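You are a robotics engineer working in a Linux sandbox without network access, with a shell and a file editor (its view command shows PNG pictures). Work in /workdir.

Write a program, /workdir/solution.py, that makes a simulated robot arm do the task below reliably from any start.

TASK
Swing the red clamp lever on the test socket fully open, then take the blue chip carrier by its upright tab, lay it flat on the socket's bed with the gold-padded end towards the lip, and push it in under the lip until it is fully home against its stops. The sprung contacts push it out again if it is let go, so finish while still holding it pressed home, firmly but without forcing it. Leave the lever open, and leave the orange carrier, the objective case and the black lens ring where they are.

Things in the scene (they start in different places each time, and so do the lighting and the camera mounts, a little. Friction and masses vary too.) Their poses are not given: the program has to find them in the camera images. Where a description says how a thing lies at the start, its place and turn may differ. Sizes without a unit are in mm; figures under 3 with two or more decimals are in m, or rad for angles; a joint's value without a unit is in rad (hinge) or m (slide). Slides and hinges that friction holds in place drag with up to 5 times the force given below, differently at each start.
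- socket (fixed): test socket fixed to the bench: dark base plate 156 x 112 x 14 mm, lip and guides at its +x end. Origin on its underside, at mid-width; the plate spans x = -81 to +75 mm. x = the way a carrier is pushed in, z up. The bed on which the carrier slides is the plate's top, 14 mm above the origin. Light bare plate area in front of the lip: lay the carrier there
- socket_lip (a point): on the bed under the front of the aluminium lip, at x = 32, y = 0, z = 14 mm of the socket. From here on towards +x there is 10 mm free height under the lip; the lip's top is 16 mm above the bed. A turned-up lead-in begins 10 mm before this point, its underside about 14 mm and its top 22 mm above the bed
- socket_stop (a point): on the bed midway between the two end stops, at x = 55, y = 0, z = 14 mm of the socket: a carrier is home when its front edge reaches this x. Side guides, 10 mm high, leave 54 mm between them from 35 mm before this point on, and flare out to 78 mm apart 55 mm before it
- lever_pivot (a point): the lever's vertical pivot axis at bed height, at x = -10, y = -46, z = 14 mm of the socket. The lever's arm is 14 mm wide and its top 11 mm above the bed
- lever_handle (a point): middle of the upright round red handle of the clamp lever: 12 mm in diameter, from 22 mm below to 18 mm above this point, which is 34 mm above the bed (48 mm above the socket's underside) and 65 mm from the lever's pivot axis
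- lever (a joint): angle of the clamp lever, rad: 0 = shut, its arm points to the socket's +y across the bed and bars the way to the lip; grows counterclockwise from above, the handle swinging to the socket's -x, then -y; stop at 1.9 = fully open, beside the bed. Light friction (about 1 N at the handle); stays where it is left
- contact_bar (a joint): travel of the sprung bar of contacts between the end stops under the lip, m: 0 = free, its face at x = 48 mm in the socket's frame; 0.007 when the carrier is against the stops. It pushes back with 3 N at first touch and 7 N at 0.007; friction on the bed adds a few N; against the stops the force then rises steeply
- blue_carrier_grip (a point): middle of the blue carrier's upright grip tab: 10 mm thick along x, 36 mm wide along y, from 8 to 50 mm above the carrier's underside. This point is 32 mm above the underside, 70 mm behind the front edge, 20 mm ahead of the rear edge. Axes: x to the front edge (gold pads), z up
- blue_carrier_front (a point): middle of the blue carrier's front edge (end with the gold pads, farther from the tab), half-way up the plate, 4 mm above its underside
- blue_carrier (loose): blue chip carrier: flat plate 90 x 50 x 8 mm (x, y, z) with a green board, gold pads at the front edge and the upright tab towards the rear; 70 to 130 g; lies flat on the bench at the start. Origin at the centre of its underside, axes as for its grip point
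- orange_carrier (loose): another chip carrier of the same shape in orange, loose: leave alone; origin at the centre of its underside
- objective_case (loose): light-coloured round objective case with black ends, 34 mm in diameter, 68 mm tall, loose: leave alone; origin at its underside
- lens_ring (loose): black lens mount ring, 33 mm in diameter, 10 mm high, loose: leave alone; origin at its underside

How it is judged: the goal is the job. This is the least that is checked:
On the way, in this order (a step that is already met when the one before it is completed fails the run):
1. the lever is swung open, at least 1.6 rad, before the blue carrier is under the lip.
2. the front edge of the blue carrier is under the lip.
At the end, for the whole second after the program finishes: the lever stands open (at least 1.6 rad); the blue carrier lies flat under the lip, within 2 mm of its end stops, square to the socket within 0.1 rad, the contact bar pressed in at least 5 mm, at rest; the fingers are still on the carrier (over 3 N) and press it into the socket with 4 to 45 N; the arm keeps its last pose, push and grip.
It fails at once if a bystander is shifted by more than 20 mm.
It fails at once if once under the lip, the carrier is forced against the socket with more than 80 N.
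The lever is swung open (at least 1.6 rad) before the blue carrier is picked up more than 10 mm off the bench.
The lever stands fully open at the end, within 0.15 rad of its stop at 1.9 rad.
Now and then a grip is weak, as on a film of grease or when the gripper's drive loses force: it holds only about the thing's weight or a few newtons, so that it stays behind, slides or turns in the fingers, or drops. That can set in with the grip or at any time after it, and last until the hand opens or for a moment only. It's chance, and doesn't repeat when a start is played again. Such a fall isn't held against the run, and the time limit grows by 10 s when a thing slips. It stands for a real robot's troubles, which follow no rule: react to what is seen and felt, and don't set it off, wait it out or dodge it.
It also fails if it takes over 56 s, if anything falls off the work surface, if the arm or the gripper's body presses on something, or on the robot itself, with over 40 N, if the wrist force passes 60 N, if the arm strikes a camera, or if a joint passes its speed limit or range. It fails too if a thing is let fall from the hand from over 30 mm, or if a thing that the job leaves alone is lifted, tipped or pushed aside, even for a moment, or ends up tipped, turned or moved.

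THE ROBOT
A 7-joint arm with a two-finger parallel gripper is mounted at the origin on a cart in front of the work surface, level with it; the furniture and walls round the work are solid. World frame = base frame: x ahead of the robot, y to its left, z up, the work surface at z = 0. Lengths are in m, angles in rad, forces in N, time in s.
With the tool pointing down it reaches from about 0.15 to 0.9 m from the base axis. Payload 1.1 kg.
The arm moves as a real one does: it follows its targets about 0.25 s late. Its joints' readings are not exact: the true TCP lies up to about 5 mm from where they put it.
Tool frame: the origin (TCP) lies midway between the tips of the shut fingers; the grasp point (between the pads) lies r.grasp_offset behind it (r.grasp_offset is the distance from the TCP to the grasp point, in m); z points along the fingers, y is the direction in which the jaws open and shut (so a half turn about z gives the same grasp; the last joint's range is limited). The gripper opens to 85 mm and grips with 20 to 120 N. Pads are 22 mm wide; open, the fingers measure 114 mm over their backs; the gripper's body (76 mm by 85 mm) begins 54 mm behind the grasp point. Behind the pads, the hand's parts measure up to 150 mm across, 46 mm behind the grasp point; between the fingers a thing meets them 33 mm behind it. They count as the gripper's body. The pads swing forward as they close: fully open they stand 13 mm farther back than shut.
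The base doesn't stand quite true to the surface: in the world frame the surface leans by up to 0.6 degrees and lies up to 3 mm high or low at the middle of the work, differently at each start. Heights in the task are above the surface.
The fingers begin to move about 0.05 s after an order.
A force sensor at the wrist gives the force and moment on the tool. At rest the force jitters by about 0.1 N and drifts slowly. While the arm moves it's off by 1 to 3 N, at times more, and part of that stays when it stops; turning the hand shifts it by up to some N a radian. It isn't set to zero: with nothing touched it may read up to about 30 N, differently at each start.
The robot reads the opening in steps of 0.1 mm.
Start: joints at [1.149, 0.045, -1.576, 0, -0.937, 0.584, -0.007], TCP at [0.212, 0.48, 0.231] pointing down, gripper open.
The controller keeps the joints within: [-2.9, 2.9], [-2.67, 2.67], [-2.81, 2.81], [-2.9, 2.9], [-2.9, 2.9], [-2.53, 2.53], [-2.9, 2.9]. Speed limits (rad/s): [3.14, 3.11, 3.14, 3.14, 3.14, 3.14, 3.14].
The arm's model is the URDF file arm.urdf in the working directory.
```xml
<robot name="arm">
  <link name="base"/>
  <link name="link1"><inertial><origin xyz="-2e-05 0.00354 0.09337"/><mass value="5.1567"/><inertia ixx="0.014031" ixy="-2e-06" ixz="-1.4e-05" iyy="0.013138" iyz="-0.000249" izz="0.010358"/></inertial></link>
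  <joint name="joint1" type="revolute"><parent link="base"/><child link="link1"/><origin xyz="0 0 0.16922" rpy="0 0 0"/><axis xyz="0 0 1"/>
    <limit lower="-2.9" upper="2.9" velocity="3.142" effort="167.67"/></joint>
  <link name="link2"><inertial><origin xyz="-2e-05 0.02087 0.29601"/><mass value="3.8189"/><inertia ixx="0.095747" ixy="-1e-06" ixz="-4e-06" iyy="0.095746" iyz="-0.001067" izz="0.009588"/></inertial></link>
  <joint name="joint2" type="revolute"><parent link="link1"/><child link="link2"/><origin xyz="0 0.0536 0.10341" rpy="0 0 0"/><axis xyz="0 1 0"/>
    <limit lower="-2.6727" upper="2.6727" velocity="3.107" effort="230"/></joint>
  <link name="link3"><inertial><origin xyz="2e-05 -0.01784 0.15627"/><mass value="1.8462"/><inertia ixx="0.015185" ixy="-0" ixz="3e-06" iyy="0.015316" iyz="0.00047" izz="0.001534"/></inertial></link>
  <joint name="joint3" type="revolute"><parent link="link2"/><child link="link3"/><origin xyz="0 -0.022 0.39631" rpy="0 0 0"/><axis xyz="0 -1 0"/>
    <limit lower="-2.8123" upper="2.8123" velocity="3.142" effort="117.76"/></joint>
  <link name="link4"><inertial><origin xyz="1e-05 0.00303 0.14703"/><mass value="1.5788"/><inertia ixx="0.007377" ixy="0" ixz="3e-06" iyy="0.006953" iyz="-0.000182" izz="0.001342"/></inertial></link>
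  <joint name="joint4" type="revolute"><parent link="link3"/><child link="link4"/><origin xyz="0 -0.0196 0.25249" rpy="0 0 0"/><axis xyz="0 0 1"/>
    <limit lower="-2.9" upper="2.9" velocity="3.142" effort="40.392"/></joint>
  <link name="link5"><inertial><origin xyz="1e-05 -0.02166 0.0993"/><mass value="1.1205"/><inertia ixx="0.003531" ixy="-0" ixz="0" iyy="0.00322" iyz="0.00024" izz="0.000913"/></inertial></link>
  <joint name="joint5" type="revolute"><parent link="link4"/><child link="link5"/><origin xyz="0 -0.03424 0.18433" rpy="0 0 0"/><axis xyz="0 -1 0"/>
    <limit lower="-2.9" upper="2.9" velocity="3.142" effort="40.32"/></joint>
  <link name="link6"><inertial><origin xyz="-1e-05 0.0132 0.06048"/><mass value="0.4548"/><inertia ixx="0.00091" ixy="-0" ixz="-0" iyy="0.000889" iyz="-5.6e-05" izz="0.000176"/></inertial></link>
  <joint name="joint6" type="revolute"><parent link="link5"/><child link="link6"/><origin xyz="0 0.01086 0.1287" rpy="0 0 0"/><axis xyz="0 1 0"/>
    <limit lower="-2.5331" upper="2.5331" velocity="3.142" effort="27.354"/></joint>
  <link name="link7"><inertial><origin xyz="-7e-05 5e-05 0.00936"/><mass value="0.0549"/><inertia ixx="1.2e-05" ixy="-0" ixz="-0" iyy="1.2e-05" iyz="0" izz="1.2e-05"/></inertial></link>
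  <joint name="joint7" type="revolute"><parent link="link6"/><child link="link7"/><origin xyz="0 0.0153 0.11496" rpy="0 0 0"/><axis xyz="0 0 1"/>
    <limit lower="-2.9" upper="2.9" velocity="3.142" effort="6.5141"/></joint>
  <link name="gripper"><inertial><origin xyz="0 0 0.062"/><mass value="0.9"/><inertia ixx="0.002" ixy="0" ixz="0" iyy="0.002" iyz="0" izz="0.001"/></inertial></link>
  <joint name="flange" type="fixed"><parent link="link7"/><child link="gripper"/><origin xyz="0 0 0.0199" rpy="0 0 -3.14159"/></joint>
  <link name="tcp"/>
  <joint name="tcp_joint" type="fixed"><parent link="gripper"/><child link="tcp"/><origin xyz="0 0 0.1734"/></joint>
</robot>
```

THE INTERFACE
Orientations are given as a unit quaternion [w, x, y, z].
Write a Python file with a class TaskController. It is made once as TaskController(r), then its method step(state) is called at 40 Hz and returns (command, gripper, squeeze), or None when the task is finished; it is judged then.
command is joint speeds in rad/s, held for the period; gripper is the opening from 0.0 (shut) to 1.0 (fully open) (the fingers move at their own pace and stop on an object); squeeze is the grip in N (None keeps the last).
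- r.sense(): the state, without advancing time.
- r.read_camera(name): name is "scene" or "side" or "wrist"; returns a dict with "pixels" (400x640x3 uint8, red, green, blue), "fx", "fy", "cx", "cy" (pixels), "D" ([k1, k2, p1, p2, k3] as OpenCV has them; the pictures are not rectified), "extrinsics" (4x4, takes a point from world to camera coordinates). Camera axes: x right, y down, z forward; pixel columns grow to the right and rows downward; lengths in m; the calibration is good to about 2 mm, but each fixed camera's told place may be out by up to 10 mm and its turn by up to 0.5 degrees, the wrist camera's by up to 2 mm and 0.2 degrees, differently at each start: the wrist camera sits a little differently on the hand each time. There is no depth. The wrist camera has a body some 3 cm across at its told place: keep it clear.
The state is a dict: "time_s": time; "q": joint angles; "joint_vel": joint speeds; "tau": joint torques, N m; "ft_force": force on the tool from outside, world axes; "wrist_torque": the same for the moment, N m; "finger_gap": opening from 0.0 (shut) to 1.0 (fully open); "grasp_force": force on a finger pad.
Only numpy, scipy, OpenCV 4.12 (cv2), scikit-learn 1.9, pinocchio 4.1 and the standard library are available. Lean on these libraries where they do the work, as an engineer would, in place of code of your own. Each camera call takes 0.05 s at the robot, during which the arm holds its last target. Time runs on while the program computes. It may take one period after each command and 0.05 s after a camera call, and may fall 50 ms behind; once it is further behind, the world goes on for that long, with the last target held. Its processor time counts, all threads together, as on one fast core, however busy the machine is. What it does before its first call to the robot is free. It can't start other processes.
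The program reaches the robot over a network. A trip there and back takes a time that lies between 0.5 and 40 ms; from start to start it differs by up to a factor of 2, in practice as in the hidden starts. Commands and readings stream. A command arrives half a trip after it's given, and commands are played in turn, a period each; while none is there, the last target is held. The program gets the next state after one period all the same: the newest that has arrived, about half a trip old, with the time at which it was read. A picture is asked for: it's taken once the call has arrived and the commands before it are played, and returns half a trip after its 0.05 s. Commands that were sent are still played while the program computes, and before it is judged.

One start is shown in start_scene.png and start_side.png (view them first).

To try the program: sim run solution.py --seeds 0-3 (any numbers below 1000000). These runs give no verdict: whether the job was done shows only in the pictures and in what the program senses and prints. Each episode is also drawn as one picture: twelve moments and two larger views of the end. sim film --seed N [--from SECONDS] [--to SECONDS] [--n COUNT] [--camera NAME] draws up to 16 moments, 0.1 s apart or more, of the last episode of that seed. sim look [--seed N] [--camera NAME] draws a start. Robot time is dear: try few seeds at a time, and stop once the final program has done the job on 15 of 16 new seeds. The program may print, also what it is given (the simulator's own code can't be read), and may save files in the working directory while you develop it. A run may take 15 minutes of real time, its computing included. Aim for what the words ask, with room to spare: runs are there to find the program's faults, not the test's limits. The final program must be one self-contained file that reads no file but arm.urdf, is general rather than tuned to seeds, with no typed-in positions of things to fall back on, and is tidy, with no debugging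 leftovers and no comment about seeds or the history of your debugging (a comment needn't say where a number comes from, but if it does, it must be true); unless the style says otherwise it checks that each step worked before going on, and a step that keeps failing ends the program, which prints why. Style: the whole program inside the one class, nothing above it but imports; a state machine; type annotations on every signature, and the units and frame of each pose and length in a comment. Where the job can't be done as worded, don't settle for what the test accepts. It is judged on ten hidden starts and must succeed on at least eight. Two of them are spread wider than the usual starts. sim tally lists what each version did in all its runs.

View /workdir/start_scene.png

View /workdir/start_side.png

```bash
cd /workdir; ls -la; sim --help; sim run --help; sim look --help; sim film --help; nproc; python3 -V
```

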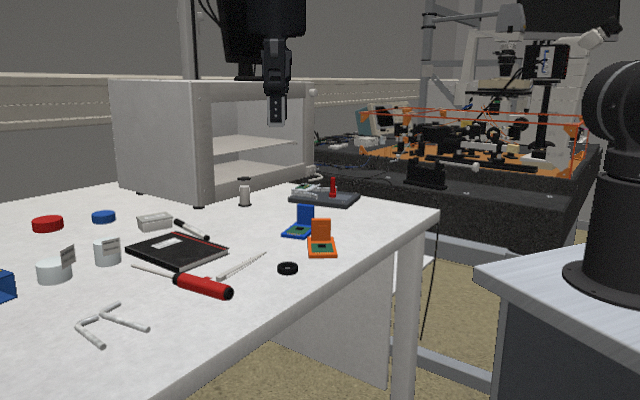

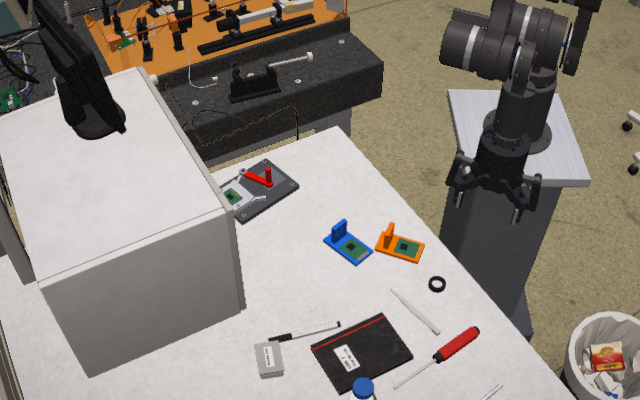

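```text
total 864
drwxr-xr-x  3 agent agent   4096 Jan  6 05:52 .
drwxr-xr-x 23 root  root    4096 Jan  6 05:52 ..
-rw-r--r--  1 agent agent   3468 Jan  1  1970 arm.urdf
drwxr-xr-x  2 agent agent   4096 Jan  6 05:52 pics
-rw-r--r--  1 agent agent 440072 Jan  1  1970 start_scene.png
-rw-r--r--  1 agent agent 425110 Jan  1  1970 start_side.png
usage: sim [-h] {run,look,film,tally} ...

positional arguments:
  {run,look,film,tally}

options:
  -h, --help            show this help message and exit
usage: sim run [-h] [--seeds SEEDS] [--film] program

positional arguments:
  program

options:
  -h, --help     show this help message and exit
  --seeds SEEDS
  --film
usage: sim look [-h] [--seed SEED] [--camera CAMERA]

options:
  -h, --help       show this help message and exit
  --seed SEED
  --camera CAMERA
usage: sim film [-h] [--seed SEED] [--from START] [--to STOP] [--n N]
                [--camera CAMERA]

options:
  -h, --help       show this help message and exit
  --seed SEED
  --from START
  --to STOP
  --n N
  --camera CAMERA
4
Python 3.13.15
```

```bash
cd /workdir; for s in 1 2 3; do sim look --seed $s; done; sim look --seed 1 --camera wrist; ls pics; sim tally
```

```text
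picture: /workdir/pics/look_1.png
picture: /workdir/pics/look_2.png
picture: /workdir/pics/look_3.png
picture: /workdir/pics/look_4.png
look_1.png
look_2.png
look_3.png
look_4.png
no runs yet
```

View /workdir/pics/look_1.png

View /workdir/pics/look_2.png

View /workdir/pics/look_4.png

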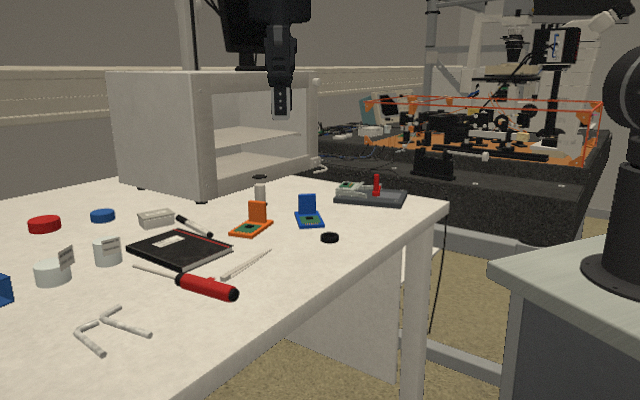

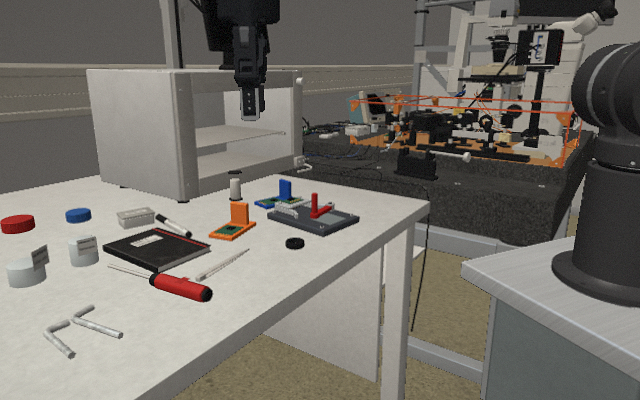

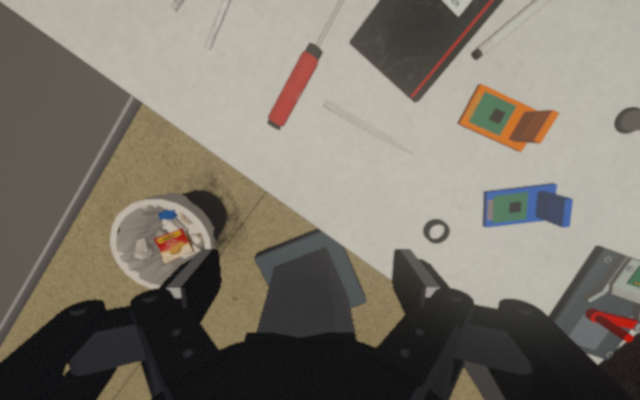

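```bash
cd /workdir; mkdir -p dev; cat > dev/p0.py <<'E'
import numpy as np, pickle
class TaskController:
    def __init__(s,r):
        s.r=r; s.n=0
        print([a for a in dir(r) if not a.startswith('_')], r.grasp_offset)
    def step(s,st):
        np.set_printoptions(precision=4,suppress=True)
        if s.n==0:
            print(st)
            d={}
            for c in ['scene','side','wrist']:
                d[c]=s.r.read_camera(c); print(c,{k:v for k,v in d[c].items() if k!='pixels'})
            pickle.dump((st,d),open('/workdir/dev/p0.pkl','wb'))
        s.n+=1
        print(st['time_s'])
        if s.n>4: return None
        return np.zeros(7),1.0,None
E
sim run dev/p0.py --seeds 0; sim look --seed 3 --camera side; sim look --seed 2 --camera side;  sim look --seed 4 --camera side
```

```text
seed 0: ran (1.57 s)
  peaks (forces smoothed over 0.04 s; joint_speed as a share of its limit): {'wrist_N': 0.06, 'joint_speed': 0.0}
  printed:
    ['IKError', 'grasp_offset', 'read_camera', 'sense'] 0.0187
    {'time_s': 0.0, 'q': array([ 1.1485,  0.0452, -1.5765,  0.0001, -0.9369,  0.5844, -0.0075]), 'joint_vel': array([-0.0006, -0.0003, -0.0009,  0.0001,  0.0005,  0.0014,  0.0003]), 'tau': array([ -0.0652, -29.7857,  26.8008,  -0.6931,   1.495 ,   0.0207,
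             0.0194]), 'ft_force': array([  4.5221,   8.8207, -14.7829]), 'wrist_torque': array([ 0.2107, -0.2686, -0.0979]), 'grasp_force': 0.0, 'finger_gap': 0.9995901639344263}
    scene {'fx': 448.24004827086117, 'fy': 448.24004827086117, 'cx': 322.633368117957, 'cy': 188.90732198560448, 'D': array([0.0355, 0.    , 0.    , 0.    , 0.    ]), 'extrinsics': array([[-0.4589, -0.8878, -0.0343,  0.4328],
           [-0.2227,  0.1523, -0.9629,  0.114 ],
           [ 0.8601, -0.4343, -0.2676,  0.6742],
           [ 0.    ,  0.    ,  0.    ,  1.    ]])}
    side {'fx': 676.0561466286434, 'fy': 676.0561466286434, 'cx': 318.36923854533603, 'cy': 199.29634283622772, 'D': array([-0.2971,  0.    ,  0.    ,  0.    ,  0.    ]), 'extrinsics': array([[-0.9999,  0.0097, -0.0052,  0.4449],
           [ 0.0106,  0.7212, -0.6927, -0.1573],
           [-0.003 , -0.6927, -0.7212,  1.5565],
           [ 0.    ,  0.    ,  0.    ,  1.    ]])}
    wrist {'fx': 285.9493297543402, 'fy': 285.9493297543402, 'cx': 314.8262484235474, 'cy': 203.199355560393, 'D': array([0.0137, 0.    , 0.    , 0.    , 0.    ]), 'extrinsics': array([[ 0.9153, -0.4028, -0.0013, -0.0025],
           [-0.3883, -0.8832,  0.2631,  0.4713],
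           [-0.1072, -0.2403, -0.9648,  0.5154],
           [ 0.    ,  0.    ,  0.    ,  1.    ]])}
    0.0
    0.1917
    0.2167
    0.2417
    0.2667
seed 0 drawn, picture: /workdir/pics/film_1_0.png
1 run
picture: /workdir/pics/look_5.png
picture: /workdir/pics/look_6.png
picture: /workdir/pics/look_7.png
```

```bash
cd /workdir; for s in 5 6 7 8 9 ; do sim look --seed $s --camera side; done; python3 -c "
import cv2,numpy as np
I=[cv2.imread(f'pics/look_{i}.png') for i in range(5,13)]
cv2.imwrite('dev/m.png',np.vstack([np.hstack(I[i:i+2]) for i in (0,2,4,6)]))"
cat > dev/k.py <<'E'
import pinocchio as pin, numpy as np, pickle
np.set_printoptions(precision=4,suppress=True)
m=pin.buildModelFromUrdf('/workdir/arm.urdf'); d=m.createData(); f=m.getFrameId('tcp')
def fk(q):
    pin.framesForwardKinematics(m,d,np.array(q)); return d.oMf[f].homogeneous.copy()
if __name__=='__main__':
    st,c=pickle.load(open('/workdir/dev/p0.pkl','rb'))
    T=fk(st['q']); print(T)
    print(np.linalg.inv(T)@np.linalg.inv(c['wrist']['extrinsics']))
    for k in c: print(k,np.linalg.inv(c[k]['extrinsics'])[:3,3])
    for i in range(8): print(d.oMi[i].translation)
E
python3 dev/k.py
```

View /workdir/dev/m.png

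```text
picture: /workdir/pics/look_8.png
picture: /workdir/pics/look_9.png
picture: /workdir/pics/look_10.png
picture: /workdir/pics/look_11.png
picture: /workdir/pics/look_12.png
[[ 0.4031  0.9152 -0.0006  0.2114]
 [ 0.9152 -0.4031 -0.0012  0.4801]
 [-0.0014 -0.0001 -1.      0.2306]
 [ 0.      0.      0.      1.    ]]
[[ 0.0002 -0.9651 -0.2618  0.0655]
 [ 1.      0.0006 -0.0011  0.0029]
 [ 0.0013 -0.2618  0.9651 -0.1427]
 [ 0.      0.      0.      1.    ]]
scene [-0.3559  0.6597  0.305 ]
side [0.4512 1.1873 1.016 ]
wrist [0.2405 0.5391 0.3732]
[0. 0. 0.]
[0.     0.     0.1692]
[-0.0489  0.022   0.2726]
[-0.0215  0.0293  0.6685]
[0.0997 0.2513 0.6557]
[0.2064 0.4051 0.6463]
[0.2256 0.4742 0.5389]
[0.2115 0.4804 0.4239]
```

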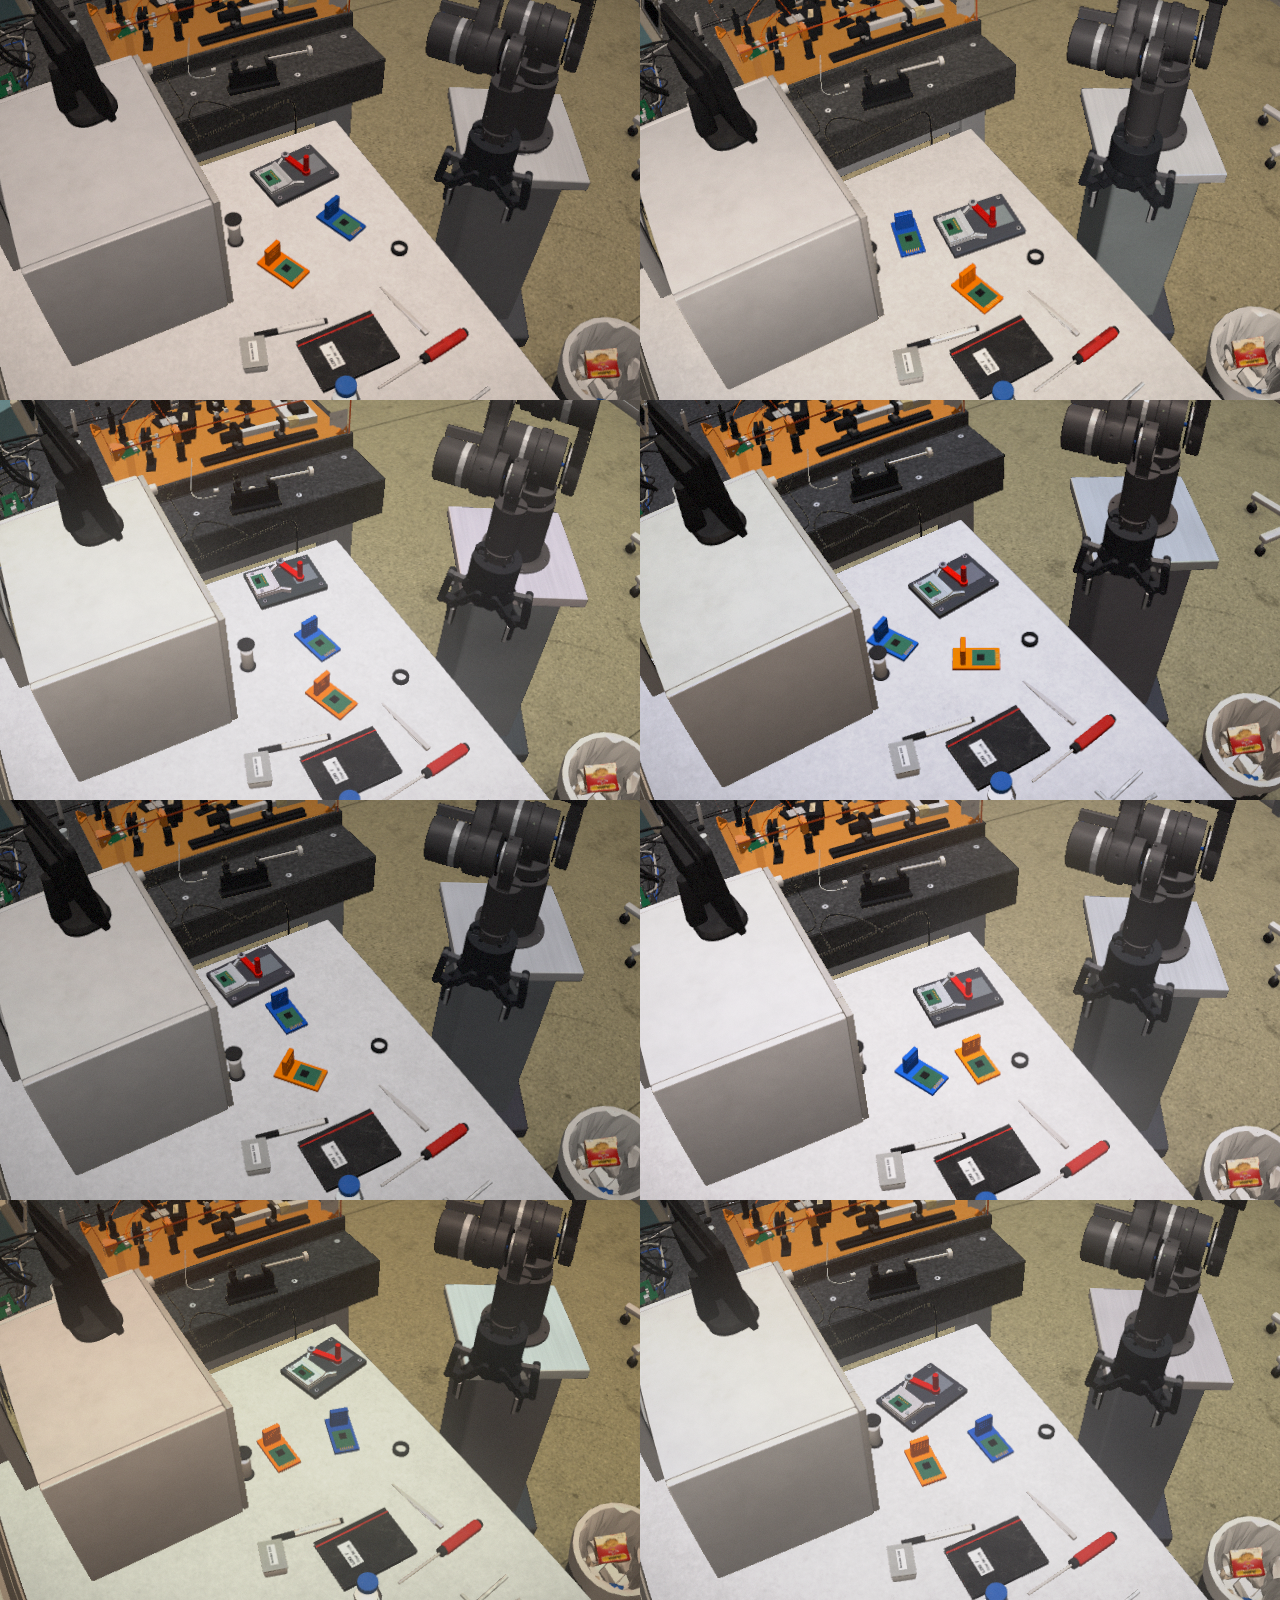

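```bash
cd /workdir; cat > dev/g.py <<'E'
import pickle,numpy as np,cv2
np.set_printoptions(precision=3,suppress=True)
def ray(c,uv):
    K=np.array([[c['fx'],0,c['cx']],[0,c['fy'],c['cy']],[0,0,1]])
    n=cv2.undistortPoints(np.array([[uv]],float),K,c['D'])[0,0]
    T=np.linalg.inv(c['extrinsics']); return T[:3,3],T[:3,:3]@np.r_[n,1]
def onz(c,uv,z=0):
    o,d=ray(c,uv); return o+d*(z-o[2])/d[2]
def tri(*a):
    A=np.zeros((3,3));b=np.zeros(3)
    for c,uv in a:
        o,d=ray(c,uv); d/=np.linalg.norm(d); P=np.eye(3)-np.outer(d,d);A+=P;b+=P@o
    return np.linalg.solve(A,b)
if __name__=='__main__':
    st,c=pickle.load(open('/workdir/dev/p0.pkl','rb'))
    for k in c: cv2.imwrite(f'/workdir/dev/p0_{k}.png',cv2.resize(c[k]['pixels'][...,::-1],None,fx=2,fy=2,interpolation=cv2.INTER_CUBIC))
    s,e=c['side'],c['scene']
    print('table corner',onz(s,(337,126)),onz(e,(438,210)))
    print('cab top near',tri((s,(228,212)),(e,(205,83))))
    print('cab top far',tri((s,(143,68)),(e,(314,84))))
    print('cab top back',tri((s,(38,280)),(e,(110,81))))
    for n,uv in dict(sock=(262,190),blue=(348,248),orange=(400,246),ring=(437,284),book=(360,352),a=(320,165),b=(220,230),c=(270,270)).items(): print(n,onz(s,uv))
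E
python3 dev/g.py
```

View /workdir/dev/p0_scene.png

```text
table corner [ 0.401 -0.025  0.   ] [0.338 0.038 0.   ]
cab top near [0.586 0.459 0.262]
cab top far [0.796 0.091 0.255]
cab top back [0.861 0.613 0.273]
sock [0.566 0.183 0.   ]
blue [0.39  0.344 0.   ]
orange [0.288 0.341 0.   ]
ring [0.226 0.436 0.   ]
book [0.378 0.58  0.   ]
a [0.442 0.107 0.   ]
b [0.646 0.294 0.   ]
c [0.541 0.397 0.   ]
```

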